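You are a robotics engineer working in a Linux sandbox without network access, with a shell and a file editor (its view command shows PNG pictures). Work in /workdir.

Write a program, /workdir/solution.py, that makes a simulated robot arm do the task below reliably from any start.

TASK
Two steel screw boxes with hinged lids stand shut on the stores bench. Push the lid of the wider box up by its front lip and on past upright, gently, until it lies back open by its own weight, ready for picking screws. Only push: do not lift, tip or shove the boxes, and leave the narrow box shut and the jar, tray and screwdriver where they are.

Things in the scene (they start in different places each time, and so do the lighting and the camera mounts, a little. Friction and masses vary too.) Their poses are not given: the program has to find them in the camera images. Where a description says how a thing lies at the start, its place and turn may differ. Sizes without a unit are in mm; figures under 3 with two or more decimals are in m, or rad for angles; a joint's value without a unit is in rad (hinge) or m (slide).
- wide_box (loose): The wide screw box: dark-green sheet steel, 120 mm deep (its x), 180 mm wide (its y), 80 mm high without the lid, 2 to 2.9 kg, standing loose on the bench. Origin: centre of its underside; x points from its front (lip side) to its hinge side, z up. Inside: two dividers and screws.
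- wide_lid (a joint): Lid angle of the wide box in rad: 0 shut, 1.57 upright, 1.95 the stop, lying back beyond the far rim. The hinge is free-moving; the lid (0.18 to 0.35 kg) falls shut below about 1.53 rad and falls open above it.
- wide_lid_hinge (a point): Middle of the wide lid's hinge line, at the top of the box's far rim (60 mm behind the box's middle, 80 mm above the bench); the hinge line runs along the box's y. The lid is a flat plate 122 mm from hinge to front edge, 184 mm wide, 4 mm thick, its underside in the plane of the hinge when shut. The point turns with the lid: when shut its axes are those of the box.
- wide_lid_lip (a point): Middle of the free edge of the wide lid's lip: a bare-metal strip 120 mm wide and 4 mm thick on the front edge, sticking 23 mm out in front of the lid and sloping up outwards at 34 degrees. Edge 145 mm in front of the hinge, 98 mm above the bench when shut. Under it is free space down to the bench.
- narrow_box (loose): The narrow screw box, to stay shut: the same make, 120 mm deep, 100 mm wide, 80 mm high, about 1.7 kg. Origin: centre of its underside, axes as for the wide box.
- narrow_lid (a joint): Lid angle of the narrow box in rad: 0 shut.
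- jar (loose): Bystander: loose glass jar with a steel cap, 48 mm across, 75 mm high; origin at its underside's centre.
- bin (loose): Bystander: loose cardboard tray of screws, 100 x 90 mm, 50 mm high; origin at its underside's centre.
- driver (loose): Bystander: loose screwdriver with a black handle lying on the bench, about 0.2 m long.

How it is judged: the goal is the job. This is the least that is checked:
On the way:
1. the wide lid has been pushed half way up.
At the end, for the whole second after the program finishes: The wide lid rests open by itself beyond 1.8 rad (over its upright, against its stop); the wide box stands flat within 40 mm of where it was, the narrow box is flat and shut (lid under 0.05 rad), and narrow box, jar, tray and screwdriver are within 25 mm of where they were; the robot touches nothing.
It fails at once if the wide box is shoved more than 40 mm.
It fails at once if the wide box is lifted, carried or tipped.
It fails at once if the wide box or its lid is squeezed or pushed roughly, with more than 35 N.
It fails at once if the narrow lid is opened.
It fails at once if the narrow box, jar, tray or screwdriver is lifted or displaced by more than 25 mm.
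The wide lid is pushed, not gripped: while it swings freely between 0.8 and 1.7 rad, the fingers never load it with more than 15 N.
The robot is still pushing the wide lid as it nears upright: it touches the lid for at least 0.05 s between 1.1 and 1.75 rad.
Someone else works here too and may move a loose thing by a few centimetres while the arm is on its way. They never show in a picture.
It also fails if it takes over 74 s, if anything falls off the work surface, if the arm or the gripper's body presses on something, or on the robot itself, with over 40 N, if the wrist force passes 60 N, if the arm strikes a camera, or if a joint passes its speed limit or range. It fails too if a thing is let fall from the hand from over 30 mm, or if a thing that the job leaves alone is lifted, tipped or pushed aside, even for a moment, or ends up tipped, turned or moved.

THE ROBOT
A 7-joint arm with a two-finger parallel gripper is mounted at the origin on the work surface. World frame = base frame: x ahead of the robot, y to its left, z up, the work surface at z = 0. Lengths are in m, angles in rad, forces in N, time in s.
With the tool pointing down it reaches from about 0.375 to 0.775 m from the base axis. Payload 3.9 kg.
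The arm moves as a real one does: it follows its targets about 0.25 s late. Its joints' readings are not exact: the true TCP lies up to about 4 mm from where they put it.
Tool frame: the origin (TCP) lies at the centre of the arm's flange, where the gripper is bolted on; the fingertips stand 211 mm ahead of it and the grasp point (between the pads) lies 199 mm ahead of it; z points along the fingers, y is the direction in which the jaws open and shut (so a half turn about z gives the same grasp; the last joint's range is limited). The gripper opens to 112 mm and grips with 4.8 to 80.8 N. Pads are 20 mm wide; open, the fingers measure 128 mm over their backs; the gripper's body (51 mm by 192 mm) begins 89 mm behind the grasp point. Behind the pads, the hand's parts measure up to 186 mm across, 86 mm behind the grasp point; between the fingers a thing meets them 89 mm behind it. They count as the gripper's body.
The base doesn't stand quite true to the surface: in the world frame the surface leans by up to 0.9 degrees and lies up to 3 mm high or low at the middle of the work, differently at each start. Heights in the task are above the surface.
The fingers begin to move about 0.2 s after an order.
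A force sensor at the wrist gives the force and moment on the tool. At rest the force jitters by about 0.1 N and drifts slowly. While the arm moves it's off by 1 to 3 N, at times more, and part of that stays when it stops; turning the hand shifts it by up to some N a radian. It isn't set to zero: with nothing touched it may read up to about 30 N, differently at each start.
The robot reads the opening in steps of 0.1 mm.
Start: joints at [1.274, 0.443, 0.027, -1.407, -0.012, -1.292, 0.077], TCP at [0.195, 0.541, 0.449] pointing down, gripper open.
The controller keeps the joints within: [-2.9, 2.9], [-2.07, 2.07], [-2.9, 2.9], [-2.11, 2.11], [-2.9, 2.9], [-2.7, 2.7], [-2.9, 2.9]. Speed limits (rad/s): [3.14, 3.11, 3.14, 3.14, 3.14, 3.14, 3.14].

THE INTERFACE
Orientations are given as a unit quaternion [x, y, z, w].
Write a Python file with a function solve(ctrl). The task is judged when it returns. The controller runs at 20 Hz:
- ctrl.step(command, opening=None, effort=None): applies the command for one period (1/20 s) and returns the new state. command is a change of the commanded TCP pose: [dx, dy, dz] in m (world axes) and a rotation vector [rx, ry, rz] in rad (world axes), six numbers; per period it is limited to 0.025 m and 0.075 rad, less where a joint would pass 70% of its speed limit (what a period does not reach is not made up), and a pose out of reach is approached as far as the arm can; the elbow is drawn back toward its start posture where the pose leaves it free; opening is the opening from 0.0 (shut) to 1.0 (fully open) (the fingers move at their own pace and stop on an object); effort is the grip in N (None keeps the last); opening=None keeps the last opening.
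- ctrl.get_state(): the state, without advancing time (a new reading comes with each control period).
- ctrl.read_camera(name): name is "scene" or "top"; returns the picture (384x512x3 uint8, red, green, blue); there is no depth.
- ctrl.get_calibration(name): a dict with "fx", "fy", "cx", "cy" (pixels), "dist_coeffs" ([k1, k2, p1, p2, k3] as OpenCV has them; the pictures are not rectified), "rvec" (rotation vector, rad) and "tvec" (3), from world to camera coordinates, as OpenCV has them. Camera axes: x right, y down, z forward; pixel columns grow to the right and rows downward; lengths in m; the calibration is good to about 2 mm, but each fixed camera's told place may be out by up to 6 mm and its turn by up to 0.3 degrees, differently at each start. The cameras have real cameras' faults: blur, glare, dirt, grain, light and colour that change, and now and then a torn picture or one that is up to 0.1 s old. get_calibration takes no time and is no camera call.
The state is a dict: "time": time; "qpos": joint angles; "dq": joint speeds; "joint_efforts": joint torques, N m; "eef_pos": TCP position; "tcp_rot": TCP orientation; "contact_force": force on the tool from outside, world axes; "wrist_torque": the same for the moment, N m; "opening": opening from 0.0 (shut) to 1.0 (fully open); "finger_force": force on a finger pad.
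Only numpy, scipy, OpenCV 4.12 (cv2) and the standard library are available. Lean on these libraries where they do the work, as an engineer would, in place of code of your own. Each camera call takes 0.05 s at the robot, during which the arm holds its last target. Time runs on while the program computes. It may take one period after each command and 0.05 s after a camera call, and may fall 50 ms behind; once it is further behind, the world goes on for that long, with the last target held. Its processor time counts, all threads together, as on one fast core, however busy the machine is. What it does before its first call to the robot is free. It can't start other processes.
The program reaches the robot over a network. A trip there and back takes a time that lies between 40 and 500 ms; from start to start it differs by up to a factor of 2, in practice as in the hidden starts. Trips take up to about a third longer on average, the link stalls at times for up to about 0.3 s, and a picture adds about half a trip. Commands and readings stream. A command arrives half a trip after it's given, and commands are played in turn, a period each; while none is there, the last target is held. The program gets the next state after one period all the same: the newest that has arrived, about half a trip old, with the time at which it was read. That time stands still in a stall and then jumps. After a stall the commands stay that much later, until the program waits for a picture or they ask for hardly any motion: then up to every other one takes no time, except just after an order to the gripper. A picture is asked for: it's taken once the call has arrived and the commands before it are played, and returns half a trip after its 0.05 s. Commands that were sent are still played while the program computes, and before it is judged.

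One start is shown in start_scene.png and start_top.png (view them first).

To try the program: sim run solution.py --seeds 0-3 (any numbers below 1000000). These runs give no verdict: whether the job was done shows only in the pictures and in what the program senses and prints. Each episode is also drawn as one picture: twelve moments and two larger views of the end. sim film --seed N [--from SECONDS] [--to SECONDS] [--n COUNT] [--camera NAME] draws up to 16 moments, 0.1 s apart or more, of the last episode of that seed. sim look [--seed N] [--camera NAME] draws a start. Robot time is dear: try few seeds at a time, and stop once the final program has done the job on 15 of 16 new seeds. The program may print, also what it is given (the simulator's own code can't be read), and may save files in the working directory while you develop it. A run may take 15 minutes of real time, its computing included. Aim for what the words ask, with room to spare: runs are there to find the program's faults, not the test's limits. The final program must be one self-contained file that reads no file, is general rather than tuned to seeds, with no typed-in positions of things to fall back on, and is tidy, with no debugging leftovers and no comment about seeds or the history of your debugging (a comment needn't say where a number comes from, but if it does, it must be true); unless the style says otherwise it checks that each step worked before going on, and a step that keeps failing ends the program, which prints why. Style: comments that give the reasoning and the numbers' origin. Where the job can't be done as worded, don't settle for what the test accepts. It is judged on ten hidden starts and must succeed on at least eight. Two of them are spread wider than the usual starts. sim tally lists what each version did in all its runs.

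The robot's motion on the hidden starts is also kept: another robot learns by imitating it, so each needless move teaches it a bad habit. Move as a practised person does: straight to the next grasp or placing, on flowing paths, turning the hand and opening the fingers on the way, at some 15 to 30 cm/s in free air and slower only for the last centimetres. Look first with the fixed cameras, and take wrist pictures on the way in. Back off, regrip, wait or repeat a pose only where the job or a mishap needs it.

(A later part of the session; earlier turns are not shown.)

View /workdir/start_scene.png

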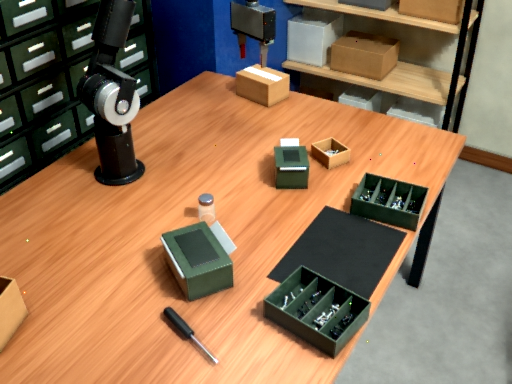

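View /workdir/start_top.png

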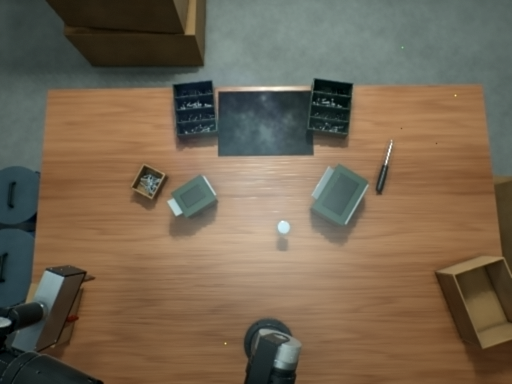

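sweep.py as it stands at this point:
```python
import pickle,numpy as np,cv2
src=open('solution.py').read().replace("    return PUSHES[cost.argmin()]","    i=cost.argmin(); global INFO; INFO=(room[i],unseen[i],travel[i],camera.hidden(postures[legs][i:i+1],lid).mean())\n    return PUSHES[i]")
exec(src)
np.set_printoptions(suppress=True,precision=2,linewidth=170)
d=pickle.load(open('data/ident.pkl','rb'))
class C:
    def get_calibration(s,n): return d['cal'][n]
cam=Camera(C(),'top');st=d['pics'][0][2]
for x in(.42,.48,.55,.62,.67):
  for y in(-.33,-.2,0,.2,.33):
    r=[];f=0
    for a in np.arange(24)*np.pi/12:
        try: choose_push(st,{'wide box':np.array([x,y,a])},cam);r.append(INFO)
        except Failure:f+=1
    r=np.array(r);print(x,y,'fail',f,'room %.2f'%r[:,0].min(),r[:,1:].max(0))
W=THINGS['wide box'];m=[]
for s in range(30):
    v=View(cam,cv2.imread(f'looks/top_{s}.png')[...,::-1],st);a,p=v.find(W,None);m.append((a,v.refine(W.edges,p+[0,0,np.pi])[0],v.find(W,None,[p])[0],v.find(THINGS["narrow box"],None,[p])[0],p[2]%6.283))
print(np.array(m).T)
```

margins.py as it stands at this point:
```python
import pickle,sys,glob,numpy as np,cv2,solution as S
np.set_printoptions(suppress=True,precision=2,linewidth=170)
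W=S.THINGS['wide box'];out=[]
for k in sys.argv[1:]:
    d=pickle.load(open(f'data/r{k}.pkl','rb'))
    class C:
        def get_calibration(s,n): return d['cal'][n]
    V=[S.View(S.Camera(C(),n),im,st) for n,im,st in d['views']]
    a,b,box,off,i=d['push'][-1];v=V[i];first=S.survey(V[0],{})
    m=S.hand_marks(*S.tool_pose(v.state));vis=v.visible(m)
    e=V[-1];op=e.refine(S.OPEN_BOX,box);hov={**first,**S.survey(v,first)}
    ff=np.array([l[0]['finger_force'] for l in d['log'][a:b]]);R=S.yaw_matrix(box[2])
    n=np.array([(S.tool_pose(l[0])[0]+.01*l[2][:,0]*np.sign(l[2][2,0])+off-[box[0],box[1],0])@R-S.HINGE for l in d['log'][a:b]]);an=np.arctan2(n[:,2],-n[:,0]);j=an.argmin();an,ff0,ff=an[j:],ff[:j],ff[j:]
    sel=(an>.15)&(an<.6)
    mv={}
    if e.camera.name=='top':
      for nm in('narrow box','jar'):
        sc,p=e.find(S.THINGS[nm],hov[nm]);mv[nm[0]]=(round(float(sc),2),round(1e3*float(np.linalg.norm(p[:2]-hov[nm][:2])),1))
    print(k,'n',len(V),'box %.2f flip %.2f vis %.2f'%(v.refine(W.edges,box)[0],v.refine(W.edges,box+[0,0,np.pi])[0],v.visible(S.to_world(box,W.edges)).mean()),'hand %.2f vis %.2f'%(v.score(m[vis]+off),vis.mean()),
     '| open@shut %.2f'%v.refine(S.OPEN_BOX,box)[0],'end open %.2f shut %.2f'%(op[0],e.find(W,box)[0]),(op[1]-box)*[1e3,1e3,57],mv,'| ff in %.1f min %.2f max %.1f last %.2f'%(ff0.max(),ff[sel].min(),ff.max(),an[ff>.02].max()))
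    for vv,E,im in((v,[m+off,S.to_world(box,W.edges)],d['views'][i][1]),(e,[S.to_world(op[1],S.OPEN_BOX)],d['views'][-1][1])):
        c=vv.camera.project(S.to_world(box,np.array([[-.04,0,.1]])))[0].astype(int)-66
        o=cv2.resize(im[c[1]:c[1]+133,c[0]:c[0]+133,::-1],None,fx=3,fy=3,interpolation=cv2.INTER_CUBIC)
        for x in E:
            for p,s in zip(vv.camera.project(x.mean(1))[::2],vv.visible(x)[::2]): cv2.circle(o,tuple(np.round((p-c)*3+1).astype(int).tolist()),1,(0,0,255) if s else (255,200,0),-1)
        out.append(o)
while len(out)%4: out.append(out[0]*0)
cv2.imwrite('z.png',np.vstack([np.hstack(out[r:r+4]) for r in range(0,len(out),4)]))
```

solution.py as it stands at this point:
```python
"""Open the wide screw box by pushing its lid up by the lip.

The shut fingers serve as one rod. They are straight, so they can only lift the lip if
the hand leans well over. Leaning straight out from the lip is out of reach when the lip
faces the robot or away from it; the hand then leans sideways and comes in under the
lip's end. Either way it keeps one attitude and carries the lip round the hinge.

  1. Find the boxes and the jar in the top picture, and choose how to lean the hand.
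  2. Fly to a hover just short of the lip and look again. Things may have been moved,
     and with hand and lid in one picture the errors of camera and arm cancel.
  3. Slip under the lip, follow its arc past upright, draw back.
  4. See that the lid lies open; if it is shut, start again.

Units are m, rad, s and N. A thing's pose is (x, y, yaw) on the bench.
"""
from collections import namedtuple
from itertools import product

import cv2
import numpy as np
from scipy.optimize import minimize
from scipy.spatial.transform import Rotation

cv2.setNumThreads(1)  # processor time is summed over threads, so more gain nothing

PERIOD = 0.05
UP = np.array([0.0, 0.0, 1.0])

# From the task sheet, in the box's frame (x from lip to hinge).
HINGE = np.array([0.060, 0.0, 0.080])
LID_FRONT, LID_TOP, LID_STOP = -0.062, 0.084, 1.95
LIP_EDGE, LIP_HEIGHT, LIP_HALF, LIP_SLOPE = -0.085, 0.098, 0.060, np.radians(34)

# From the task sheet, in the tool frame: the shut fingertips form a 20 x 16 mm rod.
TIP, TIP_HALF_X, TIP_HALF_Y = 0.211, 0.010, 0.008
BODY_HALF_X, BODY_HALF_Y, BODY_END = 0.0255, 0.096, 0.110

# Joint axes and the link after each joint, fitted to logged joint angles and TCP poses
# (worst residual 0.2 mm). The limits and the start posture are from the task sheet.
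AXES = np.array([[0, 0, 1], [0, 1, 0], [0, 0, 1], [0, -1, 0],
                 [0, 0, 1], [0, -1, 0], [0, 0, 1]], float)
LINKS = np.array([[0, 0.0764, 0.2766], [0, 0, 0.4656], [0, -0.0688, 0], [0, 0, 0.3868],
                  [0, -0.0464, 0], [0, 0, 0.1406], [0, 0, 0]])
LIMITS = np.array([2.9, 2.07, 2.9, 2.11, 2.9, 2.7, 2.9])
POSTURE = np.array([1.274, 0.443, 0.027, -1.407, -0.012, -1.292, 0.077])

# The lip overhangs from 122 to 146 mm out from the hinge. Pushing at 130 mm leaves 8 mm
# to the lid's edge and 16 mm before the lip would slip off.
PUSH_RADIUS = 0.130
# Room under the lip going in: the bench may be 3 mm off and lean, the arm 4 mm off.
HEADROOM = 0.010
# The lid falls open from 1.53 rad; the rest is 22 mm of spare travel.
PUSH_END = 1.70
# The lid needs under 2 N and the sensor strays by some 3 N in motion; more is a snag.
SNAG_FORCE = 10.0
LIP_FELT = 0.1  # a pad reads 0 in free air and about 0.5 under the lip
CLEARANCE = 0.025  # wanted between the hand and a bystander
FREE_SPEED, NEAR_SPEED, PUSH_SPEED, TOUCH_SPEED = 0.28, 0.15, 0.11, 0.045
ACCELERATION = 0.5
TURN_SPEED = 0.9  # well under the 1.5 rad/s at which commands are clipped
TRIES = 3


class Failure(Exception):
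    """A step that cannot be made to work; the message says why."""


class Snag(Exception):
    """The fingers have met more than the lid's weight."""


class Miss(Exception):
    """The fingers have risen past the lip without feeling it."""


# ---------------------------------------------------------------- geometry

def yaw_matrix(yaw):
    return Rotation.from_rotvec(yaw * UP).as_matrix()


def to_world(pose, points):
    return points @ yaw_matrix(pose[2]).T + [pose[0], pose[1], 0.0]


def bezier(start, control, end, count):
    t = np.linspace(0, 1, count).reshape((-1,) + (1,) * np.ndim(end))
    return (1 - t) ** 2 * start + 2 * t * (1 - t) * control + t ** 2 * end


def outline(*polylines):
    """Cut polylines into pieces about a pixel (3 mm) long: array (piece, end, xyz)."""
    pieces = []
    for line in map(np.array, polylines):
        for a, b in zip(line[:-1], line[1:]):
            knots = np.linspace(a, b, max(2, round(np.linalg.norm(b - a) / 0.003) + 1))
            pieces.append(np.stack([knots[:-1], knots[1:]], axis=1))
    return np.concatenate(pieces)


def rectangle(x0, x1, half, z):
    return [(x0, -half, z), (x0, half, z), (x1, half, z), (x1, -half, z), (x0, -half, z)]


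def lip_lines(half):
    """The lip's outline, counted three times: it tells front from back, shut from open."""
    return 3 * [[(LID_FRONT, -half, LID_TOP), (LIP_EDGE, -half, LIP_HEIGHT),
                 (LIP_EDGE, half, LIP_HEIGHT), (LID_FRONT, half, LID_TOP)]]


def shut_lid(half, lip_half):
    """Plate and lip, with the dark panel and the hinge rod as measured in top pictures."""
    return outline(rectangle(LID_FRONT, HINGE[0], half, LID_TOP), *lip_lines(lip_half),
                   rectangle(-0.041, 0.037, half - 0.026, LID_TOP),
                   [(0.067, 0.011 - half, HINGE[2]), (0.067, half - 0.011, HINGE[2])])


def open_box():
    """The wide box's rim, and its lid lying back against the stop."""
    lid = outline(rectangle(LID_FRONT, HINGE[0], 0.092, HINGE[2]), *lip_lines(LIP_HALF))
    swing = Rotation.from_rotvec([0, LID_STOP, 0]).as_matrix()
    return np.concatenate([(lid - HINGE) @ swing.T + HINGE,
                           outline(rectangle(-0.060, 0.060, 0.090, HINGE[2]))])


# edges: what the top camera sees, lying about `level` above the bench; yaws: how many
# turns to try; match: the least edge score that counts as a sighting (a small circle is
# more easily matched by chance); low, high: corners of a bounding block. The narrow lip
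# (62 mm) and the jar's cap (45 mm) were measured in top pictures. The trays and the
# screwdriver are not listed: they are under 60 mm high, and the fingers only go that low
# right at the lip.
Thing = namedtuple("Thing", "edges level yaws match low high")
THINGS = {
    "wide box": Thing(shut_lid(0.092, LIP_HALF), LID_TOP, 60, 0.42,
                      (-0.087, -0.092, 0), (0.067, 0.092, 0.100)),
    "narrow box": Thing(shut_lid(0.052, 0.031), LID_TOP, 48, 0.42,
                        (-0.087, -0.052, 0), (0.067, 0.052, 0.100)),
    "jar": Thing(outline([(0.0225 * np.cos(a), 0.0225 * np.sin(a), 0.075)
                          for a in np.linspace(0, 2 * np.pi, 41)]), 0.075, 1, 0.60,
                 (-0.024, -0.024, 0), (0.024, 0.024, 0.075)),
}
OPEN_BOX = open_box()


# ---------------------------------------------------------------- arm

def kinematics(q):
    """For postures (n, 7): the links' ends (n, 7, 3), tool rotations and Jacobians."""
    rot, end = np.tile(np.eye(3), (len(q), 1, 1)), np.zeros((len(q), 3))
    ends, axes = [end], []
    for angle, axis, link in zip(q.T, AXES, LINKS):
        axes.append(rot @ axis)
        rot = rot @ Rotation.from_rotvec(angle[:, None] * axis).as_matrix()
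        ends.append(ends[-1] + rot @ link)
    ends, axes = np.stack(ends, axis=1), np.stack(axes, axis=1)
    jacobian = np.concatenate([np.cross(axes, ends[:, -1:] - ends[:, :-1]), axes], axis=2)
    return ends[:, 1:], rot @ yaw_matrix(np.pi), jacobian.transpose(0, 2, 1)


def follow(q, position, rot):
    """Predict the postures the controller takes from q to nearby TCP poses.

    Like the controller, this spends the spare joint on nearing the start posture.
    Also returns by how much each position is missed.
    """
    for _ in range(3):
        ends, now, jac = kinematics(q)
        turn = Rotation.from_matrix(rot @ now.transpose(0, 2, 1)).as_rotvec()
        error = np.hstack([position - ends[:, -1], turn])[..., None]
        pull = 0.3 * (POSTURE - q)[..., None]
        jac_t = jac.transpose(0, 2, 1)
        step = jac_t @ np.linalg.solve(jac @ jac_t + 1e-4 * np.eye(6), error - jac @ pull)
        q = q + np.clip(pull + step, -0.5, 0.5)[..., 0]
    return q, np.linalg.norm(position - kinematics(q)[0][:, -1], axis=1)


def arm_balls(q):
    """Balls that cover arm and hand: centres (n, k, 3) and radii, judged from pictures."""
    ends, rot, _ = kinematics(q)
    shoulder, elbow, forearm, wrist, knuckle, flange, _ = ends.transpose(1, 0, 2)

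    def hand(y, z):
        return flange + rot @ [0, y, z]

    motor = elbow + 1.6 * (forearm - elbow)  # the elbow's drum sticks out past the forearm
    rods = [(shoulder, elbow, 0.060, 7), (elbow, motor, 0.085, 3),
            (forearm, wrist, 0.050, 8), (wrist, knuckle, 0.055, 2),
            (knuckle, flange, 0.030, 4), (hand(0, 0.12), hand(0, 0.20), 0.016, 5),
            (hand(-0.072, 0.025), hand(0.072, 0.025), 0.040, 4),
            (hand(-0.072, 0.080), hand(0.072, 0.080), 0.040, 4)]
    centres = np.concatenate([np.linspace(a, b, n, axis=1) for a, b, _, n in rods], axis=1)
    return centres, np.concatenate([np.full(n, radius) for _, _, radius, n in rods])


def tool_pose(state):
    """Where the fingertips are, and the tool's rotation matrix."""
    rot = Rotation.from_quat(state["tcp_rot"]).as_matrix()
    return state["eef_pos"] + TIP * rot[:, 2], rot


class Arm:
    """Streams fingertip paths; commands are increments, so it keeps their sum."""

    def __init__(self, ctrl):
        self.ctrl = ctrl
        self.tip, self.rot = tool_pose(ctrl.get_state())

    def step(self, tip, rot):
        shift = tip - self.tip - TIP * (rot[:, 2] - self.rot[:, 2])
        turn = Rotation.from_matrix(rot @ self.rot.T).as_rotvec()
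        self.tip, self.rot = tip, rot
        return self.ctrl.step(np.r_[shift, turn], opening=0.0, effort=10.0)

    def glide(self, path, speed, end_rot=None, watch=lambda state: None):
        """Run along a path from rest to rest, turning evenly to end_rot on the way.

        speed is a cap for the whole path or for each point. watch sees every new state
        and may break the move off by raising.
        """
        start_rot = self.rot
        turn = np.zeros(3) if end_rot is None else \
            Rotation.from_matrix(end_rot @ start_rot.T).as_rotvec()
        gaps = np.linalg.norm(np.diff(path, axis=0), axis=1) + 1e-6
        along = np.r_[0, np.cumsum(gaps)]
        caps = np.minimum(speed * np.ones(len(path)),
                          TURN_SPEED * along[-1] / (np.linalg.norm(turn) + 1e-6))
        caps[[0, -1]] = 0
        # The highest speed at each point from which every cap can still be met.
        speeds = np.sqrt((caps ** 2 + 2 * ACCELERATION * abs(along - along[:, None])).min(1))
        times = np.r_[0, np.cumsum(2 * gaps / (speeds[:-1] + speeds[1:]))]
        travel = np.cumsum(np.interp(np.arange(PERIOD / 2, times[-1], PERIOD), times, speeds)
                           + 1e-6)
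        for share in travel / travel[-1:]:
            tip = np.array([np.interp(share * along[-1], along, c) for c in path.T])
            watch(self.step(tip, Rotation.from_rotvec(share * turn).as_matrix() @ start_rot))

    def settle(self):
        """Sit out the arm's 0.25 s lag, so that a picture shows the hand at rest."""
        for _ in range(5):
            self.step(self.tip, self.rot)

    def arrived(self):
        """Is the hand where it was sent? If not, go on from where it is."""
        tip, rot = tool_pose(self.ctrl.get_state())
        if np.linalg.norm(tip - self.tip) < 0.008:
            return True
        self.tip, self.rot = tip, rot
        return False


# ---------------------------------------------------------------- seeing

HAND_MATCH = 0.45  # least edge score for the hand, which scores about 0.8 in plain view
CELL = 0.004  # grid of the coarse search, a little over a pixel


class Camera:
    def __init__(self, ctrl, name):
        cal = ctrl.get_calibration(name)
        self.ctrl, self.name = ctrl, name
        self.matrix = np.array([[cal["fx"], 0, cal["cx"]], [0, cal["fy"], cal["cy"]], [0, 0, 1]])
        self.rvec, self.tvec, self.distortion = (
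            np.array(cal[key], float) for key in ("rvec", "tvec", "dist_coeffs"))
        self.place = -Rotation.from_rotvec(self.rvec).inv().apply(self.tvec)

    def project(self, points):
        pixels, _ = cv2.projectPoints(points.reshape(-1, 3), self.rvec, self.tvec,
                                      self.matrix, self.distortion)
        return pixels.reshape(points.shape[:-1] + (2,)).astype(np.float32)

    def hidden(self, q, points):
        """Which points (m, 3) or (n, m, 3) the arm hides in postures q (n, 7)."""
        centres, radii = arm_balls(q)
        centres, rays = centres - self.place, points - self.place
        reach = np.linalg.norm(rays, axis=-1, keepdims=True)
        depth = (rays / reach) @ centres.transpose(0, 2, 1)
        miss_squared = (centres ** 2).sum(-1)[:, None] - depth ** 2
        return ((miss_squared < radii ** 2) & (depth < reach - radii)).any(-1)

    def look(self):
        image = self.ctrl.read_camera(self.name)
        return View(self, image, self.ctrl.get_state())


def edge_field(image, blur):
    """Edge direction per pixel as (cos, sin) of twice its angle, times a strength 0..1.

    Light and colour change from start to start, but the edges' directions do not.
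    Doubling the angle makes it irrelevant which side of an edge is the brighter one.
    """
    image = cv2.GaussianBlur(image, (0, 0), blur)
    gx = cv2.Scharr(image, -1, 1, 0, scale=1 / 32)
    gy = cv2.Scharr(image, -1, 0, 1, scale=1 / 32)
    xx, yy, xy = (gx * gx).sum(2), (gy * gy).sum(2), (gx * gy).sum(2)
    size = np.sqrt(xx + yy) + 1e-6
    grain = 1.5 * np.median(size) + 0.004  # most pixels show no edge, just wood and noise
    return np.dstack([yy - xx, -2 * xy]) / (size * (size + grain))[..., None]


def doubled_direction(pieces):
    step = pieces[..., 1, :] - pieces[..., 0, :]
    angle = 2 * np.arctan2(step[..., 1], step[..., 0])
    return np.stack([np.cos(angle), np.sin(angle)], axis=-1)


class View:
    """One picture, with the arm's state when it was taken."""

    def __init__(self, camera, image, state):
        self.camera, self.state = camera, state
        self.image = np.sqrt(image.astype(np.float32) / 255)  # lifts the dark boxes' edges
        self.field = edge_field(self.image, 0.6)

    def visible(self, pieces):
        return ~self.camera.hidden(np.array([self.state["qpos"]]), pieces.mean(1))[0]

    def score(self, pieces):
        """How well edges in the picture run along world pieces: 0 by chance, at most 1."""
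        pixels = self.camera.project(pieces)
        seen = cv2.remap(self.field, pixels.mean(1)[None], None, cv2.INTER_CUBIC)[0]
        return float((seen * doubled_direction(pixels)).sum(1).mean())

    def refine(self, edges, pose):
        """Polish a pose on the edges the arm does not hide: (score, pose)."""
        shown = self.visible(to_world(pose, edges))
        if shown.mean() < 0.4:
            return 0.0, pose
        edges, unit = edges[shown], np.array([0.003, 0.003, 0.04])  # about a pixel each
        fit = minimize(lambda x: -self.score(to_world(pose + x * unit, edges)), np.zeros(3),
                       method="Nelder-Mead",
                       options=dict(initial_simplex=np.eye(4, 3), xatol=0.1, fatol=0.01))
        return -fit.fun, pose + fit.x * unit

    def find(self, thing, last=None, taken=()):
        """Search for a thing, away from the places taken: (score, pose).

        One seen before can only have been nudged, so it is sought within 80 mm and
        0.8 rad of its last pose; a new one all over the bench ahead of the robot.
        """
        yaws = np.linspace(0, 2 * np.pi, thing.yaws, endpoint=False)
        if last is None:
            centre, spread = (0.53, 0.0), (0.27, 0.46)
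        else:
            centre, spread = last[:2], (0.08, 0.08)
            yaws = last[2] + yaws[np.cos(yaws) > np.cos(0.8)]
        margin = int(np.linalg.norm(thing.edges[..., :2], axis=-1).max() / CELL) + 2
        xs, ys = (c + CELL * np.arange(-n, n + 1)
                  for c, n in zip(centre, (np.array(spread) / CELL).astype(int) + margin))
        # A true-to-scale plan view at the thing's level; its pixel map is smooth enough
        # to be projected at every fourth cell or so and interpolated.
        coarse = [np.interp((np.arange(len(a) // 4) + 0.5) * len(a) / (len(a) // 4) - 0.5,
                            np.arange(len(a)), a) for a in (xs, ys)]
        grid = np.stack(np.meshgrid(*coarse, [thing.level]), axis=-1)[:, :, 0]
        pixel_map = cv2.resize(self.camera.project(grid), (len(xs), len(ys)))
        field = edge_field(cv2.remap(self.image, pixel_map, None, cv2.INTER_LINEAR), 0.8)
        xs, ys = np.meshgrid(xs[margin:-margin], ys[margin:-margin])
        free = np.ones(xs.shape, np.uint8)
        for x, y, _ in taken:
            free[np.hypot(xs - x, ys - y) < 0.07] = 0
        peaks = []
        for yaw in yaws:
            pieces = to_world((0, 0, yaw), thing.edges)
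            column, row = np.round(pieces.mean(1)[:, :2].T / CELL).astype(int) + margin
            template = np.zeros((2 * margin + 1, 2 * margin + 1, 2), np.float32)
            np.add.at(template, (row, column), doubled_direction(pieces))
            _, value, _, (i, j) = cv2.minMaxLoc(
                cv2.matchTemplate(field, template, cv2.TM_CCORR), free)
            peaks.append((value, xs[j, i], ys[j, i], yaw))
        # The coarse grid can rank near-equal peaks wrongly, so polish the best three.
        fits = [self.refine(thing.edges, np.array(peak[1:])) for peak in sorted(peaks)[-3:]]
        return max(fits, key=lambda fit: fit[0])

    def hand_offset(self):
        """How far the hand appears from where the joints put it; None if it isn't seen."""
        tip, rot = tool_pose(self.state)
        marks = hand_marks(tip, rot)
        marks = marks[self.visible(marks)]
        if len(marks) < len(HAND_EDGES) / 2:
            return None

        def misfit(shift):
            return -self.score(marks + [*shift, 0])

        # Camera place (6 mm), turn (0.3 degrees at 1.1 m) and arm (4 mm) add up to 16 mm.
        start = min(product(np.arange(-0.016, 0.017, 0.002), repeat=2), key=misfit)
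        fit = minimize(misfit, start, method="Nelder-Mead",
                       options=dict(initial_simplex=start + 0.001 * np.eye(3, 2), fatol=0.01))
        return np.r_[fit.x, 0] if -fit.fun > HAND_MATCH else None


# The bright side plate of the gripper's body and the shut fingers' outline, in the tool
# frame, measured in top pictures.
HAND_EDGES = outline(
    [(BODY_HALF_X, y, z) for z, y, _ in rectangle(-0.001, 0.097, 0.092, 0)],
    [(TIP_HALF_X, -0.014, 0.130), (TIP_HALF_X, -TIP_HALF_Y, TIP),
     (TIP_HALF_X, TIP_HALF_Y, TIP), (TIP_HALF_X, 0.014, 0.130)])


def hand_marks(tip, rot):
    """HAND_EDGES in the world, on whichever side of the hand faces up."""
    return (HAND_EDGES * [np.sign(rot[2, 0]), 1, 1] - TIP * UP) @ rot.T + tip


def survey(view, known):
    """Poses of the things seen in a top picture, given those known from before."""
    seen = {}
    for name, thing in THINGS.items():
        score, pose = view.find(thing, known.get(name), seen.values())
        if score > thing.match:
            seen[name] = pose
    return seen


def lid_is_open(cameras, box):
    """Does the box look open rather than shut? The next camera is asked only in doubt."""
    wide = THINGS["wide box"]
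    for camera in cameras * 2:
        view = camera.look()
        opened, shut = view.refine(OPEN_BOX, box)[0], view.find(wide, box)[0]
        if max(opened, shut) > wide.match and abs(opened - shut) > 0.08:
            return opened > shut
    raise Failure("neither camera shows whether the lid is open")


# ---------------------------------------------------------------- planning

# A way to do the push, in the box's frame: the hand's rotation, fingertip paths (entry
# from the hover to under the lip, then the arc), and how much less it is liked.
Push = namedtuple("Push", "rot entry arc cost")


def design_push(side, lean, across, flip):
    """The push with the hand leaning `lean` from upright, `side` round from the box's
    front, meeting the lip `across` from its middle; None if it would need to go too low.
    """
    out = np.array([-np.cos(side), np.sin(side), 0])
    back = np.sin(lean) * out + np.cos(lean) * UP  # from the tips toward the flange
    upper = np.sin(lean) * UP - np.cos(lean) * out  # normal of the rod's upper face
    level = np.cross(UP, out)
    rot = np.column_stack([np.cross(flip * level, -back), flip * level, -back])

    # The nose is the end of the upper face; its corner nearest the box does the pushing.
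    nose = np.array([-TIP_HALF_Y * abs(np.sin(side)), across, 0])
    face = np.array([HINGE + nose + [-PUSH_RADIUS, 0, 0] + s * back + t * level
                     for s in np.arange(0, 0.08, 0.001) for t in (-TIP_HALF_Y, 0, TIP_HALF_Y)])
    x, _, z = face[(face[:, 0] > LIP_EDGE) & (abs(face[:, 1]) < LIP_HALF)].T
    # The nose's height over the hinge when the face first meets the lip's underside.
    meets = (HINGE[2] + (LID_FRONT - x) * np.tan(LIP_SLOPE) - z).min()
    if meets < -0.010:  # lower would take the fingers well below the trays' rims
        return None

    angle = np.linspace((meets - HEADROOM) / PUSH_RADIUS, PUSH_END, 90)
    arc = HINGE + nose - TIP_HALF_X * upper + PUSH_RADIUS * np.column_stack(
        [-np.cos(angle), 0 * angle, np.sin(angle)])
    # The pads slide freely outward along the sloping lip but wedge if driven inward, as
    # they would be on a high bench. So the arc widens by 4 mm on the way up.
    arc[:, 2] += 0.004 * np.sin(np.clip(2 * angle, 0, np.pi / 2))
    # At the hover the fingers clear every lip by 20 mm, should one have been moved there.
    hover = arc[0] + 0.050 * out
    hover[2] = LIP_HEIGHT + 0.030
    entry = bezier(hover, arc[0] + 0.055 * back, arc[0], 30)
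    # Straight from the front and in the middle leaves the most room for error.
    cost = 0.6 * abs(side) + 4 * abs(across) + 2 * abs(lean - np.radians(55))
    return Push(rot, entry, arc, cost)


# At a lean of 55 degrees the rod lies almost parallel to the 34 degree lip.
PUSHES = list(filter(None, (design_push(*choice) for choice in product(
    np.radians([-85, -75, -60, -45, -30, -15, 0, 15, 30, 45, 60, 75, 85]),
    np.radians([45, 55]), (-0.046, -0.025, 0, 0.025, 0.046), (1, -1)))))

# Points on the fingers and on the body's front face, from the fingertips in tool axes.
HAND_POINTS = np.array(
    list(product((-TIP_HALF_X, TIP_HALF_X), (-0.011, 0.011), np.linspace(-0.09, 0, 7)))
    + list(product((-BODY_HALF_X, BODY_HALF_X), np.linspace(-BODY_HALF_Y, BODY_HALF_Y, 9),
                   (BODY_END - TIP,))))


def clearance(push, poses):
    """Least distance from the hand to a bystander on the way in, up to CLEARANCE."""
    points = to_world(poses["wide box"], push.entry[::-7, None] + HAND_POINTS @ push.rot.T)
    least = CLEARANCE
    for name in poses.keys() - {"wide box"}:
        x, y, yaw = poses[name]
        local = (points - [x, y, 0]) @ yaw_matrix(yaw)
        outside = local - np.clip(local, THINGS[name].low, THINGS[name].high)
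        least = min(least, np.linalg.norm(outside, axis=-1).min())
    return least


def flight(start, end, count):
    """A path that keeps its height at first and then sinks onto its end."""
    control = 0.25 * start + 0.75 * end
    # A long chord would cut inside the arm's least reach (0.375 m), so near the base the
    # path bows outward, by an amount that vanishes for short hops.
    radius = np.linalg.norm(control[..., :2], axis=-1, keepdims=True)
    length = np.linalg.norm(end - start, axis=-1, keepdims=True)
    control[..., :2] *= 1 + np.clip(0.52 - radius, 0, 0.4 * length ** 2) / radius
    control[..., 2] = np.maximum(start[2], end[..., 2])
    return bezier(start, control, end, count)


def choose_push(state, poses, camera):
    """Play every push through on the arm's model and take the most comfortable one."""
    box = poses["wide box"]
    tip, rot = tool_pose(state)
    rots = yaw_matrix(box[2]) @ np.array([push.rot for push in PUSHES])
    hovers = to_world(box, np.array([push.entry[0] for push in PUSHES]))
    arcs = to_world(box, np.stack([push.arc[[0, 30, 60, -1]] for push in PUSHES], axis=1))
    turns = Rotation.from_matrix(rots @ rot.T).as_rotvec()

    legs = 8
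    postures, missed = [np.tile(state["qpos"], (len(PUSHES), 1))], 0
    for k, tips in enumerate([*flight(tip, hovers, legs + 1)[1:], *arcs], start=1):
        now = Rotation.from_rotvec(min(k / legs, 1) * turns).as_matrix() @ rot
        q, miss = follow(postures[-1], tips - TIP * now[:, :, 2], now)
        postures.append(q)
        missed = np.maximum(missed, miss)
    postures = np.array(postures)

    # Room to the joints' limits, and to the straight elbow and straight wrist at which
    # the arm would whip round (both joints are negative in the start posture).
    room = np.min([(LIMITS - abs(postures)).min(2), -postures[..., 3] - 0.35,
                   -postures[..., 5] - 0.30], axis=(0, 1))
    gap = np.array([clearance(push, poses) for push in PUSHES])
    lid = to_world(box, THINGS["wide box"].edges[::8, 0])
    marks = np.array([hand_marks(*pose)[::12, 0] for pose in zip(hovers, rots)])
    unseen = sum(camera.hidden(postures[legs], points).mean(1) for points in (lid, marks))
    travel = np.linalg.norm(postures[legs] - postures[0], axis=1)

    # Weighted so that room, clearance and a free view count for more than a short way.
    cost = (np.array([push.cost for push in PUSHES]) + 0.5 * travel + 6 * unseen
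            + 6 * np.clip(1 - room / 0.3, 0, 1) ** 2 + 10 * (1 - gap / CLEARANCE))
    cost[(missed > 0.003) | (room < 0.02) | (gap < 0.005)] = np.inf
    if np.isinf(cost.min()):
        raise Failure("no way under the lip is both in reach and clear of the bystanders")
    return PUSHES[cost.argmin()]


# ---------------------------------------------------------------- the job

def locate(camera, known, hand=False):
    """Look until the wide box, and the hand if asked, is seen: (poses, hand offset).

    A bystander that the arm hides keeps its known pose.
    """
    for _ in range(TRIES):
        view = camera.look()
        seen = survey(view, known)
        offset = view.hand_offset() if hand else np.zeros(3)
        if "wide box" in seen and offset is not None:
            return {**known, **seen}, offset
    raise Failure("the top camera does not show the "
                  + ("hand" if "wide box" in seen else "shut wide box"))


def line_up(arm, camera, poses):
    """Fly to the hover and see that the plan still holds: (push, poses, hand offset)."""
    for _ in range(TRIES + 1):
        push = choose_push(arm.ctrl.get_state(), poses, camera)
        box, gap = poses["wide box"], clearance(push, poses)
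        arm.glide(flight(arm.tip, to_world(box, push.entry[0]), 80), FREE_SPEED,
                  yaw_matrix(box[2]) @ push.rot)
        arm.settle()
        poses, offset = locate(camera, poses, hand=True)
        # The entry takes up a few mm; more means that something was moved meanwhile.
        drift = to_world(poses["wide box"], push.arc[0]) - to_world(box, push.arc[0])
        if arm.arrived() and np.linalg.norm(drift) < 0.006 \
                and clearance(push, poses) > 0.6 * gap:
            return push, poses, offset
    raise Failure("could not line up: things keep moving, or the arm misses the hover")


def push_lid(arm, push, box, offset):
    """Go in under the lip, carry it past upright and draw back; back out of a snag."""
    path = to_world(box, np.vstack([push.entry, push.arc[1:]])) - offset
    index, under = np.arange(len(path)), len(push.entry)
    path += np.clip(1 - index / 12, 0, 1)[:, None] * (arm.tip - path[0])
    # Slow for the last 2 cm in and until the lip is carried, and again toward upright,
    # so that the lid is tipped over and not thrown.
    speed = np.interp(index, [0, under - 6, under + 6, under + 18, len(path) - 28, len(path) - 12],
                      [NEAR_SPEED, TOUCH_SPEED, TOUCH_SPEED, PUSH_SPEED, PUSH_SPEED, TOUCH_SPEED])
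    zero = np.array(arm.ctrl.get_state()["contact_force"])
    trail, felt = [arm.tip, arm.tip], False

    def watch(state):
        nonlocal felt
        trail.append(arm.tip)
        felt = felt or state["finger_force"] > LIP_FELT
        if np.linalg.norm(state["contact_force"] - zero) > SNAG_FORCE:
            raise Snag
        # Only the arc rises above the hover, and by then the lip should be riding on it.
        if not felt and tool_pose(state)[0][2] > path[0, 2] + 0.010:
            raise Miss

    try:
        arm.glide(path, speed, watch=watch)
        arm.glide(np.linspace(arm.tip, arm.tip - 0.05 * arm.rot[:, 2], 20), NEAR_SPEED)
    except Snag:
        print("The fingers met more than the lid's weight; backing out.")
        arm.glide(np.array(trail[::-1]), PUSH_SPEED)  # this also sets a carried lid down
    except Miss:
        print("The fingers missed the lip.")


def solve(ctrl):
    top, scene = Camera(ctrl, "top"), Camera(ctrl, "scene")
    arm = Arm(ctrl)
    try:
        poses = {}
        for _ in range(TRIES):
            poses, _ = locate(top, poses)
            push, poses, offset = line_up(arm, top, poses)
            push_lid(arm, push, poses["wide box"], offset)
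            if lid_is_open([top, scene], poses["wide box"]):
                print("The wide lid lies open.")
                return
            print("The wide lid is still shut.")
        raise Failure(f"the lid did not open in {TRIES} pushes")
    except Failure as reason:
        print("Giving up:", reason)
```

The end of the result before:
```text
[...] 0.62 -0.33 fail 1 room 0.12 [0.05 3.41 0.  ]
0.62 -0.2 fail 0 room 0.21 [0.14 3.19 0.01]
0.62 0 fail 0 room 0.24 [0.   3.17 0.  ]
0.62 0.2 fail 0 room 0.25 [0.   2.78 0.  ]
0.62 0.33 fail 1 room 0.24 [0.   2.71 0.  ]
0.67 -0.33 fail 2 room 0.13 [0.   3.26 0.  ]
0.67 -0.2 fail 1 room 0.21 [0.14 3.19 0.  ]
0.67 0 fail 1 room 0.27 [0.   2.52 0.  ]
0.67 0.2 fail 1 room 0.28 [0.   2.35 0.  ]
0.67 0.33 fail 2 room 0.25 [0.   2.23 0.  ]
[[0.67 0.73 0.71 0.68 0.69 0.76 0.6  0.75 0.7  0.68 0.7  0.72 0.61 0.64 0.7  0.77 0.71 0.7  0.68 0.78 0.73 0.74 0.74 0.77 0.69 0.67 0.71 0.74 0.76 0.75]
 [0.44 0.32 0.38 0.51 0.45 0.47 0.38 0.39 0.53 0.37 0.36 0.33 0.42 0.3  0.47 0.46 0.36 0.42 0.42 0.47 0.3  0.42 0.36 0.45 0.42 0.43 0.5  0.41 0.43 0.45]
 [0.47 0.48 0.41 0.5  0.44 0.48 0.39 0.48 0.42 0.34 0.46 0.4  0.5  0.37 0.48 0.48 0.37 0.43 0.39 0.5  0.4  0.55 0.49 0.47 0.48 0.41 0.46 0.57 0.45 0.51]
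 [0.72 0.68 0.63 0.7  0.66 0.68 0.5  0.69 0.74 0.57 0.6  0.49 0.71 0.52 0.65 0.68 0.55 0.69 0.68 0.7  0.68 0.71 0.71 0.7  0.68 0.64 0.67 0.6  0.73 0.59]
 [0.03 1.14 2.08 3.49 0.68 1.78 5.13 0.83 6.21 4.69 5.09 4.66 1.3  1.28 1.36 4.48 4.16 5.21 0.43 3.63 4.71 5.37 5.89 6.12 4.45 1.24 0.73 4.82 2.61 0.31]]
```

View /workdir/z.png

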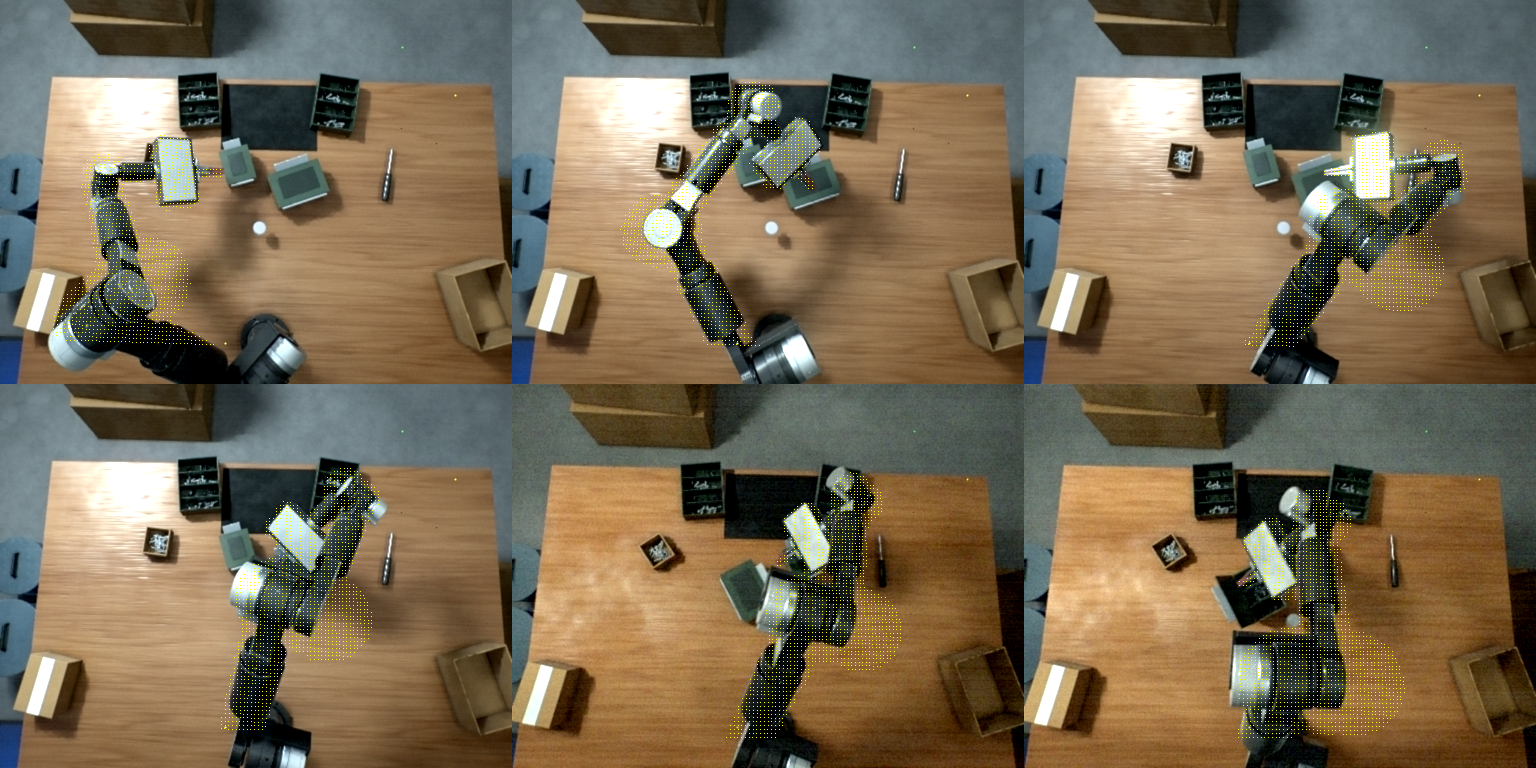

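```bash
cd /workdir; python3 - <<'E'
s=open('solution.py').read()
def rep(a,b):
    global s
    assert s.count(a)==1,a
    s=s.replace(a,b)
rep('''    motor = elbow + 1.6 * (forearm - elbow)  # the elbow's drum sticks out past the forearm
    rods = [(shoulder, elbow, 0.060, 7), (elbow, motor, 0.085, 3),''','''    drum = elbow - 0.6 * (forearm - elbow)  # the elbow's motor, opposite the forearm
    rods = [(shoulder, elbow, 0.060, 7), (elbow, drum, 0.080, 2),''')
rep("view.find(wide, box)[0]","view.refine(wide.edges, box)[0]")
rep("np.radians([45, 55]), (-0.046, -0.025, 0, 0.025, 0.046), (1, -1)","np.radians([35, 45, 55]), (-0.05, -0.045, -0.025, 0, 0.025, 0.045, 0.05), (1, -1)")
rep("2 * abs(lean - np.radians(55))","12 * (lean - np.radians(55)) ** 2")
rep("# At a lean of 55 degrees the rod lies almost parallel to the 34 degree lip.\n","# At a lean of 55 degrees the rod lies almost parallel to the 34 degree lip; the steeper\n# attitudes reach farther and pass over a close neighbour.\n")
rep('''    """Go in under the lip, carry it past upright and draw back; back out of a snag."""''','''    """Go in under the lip, carry it past upright and draw back; False if broken off."""''')
rep('''20), NEAR_SPEED)
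''','''20), NEAR_SPEED)
        return True
''')
rep('''        print("The fingers missed the lip.")
''','''        print("The fingers missed the lip.")
    return False
''')
rep('''            push_lid(arm, push, poses["wide box"], offset)
            if lid_is_open([top, scene], poses["wide box"]):''','''            box = poses["wide box"]
            if push_lid(arm, push, box, offset) and lid_is_open([top, scene], box):''')
open('solution.py','w').write(s)
E
sed -i 's/e.find(W,box)\[0\]/e.refine(W.edges,box)[0]/' margins.py
OMP_NUM_THREADS=1 python3 sweep.py | head -25
cat solution.py wrap.txt > dev.py; sim run dev.py --seeds 2,7,9,11,12,13 | tee o.txt;  python3 margins.py $(awk '/ id /{print $2}' o.txt)
```

View /workdir/z.png

```text
0.42 -0.33 fail 0 room 0.10 [0.63 2.94 0.04]
0.42 -0.2 fail 0 room 0.14 [0.48 3.64 0.  ]
0.42 0 fail 0 room 0.05 [0.52 3.41 0.03]
0.42 0.2 fail 0 room 0.22 [0.27 3.1  0.12]
0.42 0.33 fail 0 room 0.27 [0.05 2.85 0.01]
0.48 -0.33 fail 0 room 0.10 [0.57 2.94 0.06]
0.48 -0.2 fail 0 room 0.09 [0.38 3.57 0.06]
0.48 0 fail 0 room 0.13 [0.19 3.3  0.  ]
0.48 0.2 fail 0 room 0.25 [0.05 3.05 0.  ]
0.48 0.33 fail 0 room 0.22 [0.01 2.87 0.01]
0.55 -0.33 fail 0 room 0.10 [0.19 3.33 0.  ]
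0.55 -0.2 fail 0 room 0.16 [0.29 3.47 0.01]
0.55 0 fail 0 room 0.24 [0.1  3.25 0.  ]
0.55 0.2 fail 0 room 0.24 [0.05 2.96 0.  ]
0.55 0.33 fail 0 room 0.25 [0.08 2.76 0.03]
0.62 -0.33 fail 1 room 0.12 [0.1  3.31 0.  ]
0.62 -0.2 fail 0 room 0.21 [0.19 3.19 0.01]
0.62 0 fail 0 room 0.24 [0.05 3.18 0.01]
0.62 0.2 fail 0 room 0.25 [0.01 2.78 0.01]
0.62 0.33 fail 1 room 0.24 [0.   2.71 0.  ]
0.67 -0.33 fail 2 room 0.13 [0.1 3.3 0. ]
0.67 -0.2 fail 1 room 0.21 [0.1  3.18 0.  ]
0.67 0 fail 0 room 0.08 [0.   2.52 0.  ]
0.67 0.2 fail 1 room 0.28 [0.   2.35 0.  ]
0.67 0.33 fail 2 room 0.25 [0.   2.23 0.  ]
seed 2: ran (12.66 s, 0.78 s of it while the program computed)
  peaks (forces smoothed over 0.04 s; joint_speed as a share of its limit): {'wrist_N': 7.37, 'joint_speed': 0.41}
  printed:
    t 0.9 {'wide box': [0.475, 0.084, 2.077], 'narrow box': [0.585, -0.106, 3.63], 'jar': [0.376, -0.034, -0.061]} 30 35 [-0.08   0.004  0.055]
    push t 5.1 [0.475  0.0835 2.0732] off [ 8.4 -2.8  0. ] q [-0.36  0.6  -0.04 -1.59  0.62 -1.27 -2.24]
    The wide lid lies open.
    id 28319
seed 7: ran (12.43 s, 0.88 s of it while the program computed)
  peaks (forces smoothed over 0.04 s; joint_speed as a share of its limit): {'wrist_N': 3.15, 'joint_speed': 0.47}
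  printed:
    t 0.8 {'wide box': [0.565, -0.032, 0.832], 'narrow box': [0.594, 0.171, 4.88], 'jar': [0.367, -0.024, 0.054]} -60 55 [-0.079 -0.05   0.063]
    push t 5.3 [ 0.5655 -0.0321  7.1139] off [ 0.3 -2.5  0. ] q [-0.65  1.11  0.26 -0.77  0.45 -1.97 -2.3 ]
    The wide lid lies open.
    id 48925
seed 9: ran (11.79 s, 0.84 s of it while the program computed)
  peaks (forces smoothed over 0.04 s; joint_speed as a share of its limit): {'wrist_N': 5.97, 'joint_speed': 0.16}
  printed:
    t 0.8 {'wide box': [0.599, -0.072, 4.64], 'narrow box': [0.529, 0.124, 0.891], 'jar': [0.407, 0.026, 0.11]} 0 35 [-0.077  0.     0.058]
    push t 4.7 [ 0.5994 -0.0726  4.6358] off [2.9 2.8 0. ] q [ 0.52  0.83 -0.14 -1.3  -0.44 -1.34 -0.92]
    The wide lid lies open.
    id 51491
seed 11: ran (11.17 s, 0.89 s of it while the program computed)
  peaks (forces smoothed over 0.04 s; joint_speed as a share of its limit): {'wrist_N': 4.21, 'joint_speed': 0.18}
  printed:
    t 0.8 {'wide box': [0.466, 0.145, 4.633], 'narrow box': [0.749, -0.231, 4.628], 'jar': [0.401, 0.046, 0.042]} 0 55 [-0.076  0.     0.067]
    push t 3.9 [0.4657 0.144  4.6266] off [-6.4  1.2  0. ] q [ 0.9   1.05 -0.04 -1.06 -0.49 -1.85 -0.55]
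    The wide lid lies open.
    id 79588
seed 12: ran (13.29 s, 0.81 s of it while the program computed)
  peaks (forces smoothed over 0.04 s; joint_speed as a share of its limit): {'wrist_N': 3.38, 'joint_speed': 0.28}
  printed:
    t 0.9 {'wide box': [0.504, -0.251, 1.282], 'narrow box': [0.447, 0.288, 4.016], 'jar': [0.393, -0.004, -0.002]} 0 55 [-0.076 -0.045  0.067]
    push t 6.2 [ 0.5028 -0.2501  1.2784] off [-7.4 -1.7  0. ] q [-0.99  1.13  0.1  -0.73  0.67 -1.88  0.94]
    The wide lid lies open.
    id 68135
seed 13: ran (13.18 s, 0.75 s of it while the program computed)
  peaks (forces smoothed over 0.04 s; joint_speed as a share of its limit): {'wrist_N': 3.97, 'joint_speed': 0.44}
  printed:
    t 1.0 {'wide box': [0.495, -0.108, 1.252], 'narrow box': [0.635, 0.289, 3.738], 'jar': [0.38, 0.042, 0.068]} -15 45 [-0.079 -0.052  0.065]
    push t 5.9 [ 0.4955 -0.1081  1.2519] off [ 3.6 -0.6  0. ] q [-0.77  0.9   0.06 -1.11  0.55 -1.66 -2.33]
    The wide lid lies open.
    id 83862
seed 2 drawn, picture: /workdir/pics/film_12_2.png
seed 7 drawn, picture: /workdir/pics/film_12_7.png
seed 9 drawn, picture: /workdir/pics/film_12_9.png
seed 11 drawn, picture: /workdir/pics/film_12_11.png
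seed 12 drawn, picture: /workdir/pics/film_12_12.png
seed 13 drawn, picture: /workdir/pics/film_12_13.png
6 run
28319 n 3 box 0.68 flip 0.34 vis 0.94 hand 0.67 vis 1.00 | open@shut 0.34 end open 0.54 shut 0.00 [-1.38  4.06  0.73] {'n': (0.58, 1.2), 'j': (0.0, 72.1)} | ff in 2.8 min 0.48 max 2.8 last 1.62
48925 n 3 box 0.73 flip 0.37 vis 1.00 hand 0.80 vis 0.81 | open@shut 0.38 end open 0.58 shut 0.25 [ 5.9   0.47 -0.33] {'n': (0.62, 0.4), 'j': (0.84, 0.0)} | ff in 0.0 min 0.45 max 1.2 last 1.60
51491 n 3 box 0.60 flip 0.30 vis 1.00 hand 0.58 vis 1.00 | open@shut 0.28 end open 0.58 shut 0.00 [ 1.22 -0.89  0.41] {'n': (0.23, 93.8), 'j': (0.61, 53.1)} | ff in 1.2 min 0.56 max 2.1 last 1.62
79588 n 4 box 0.67 flip 0.35 vis 1.00 hand 0.69 vis 1.00 | open@shut 0.35 end open 0.70 shut 0.25 [  4.37 -10.69   0.77] {} | ff in 0.0 min 0.42 max 1.5 last 1.66
68135 n 3 box 0.71 flip 0.43 vis 1.00 hand 0.64 vis 0.87 | open@shut 0.35 end open 0.61 shut 0.25 [-1.17 -1.95 -0.12] {'n': (0.71, 0.2), 'j': (0.91, 0.6)} | ff in 0.0 min 0.65 max 1.4 last 1.61
83862 n 3 box 0.61 flip 0.28 vis 1.00 hand 0.81 vis 0.92 | open@shut 0.31 end open 0.56 shut 0.13 [ 1.41  1.29 -0.44] {'n': (0.5, 0.2), 'j': (0.85, 0.3)} | ff in 0.0 min 0.59 max 1.5 last 1.62
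```

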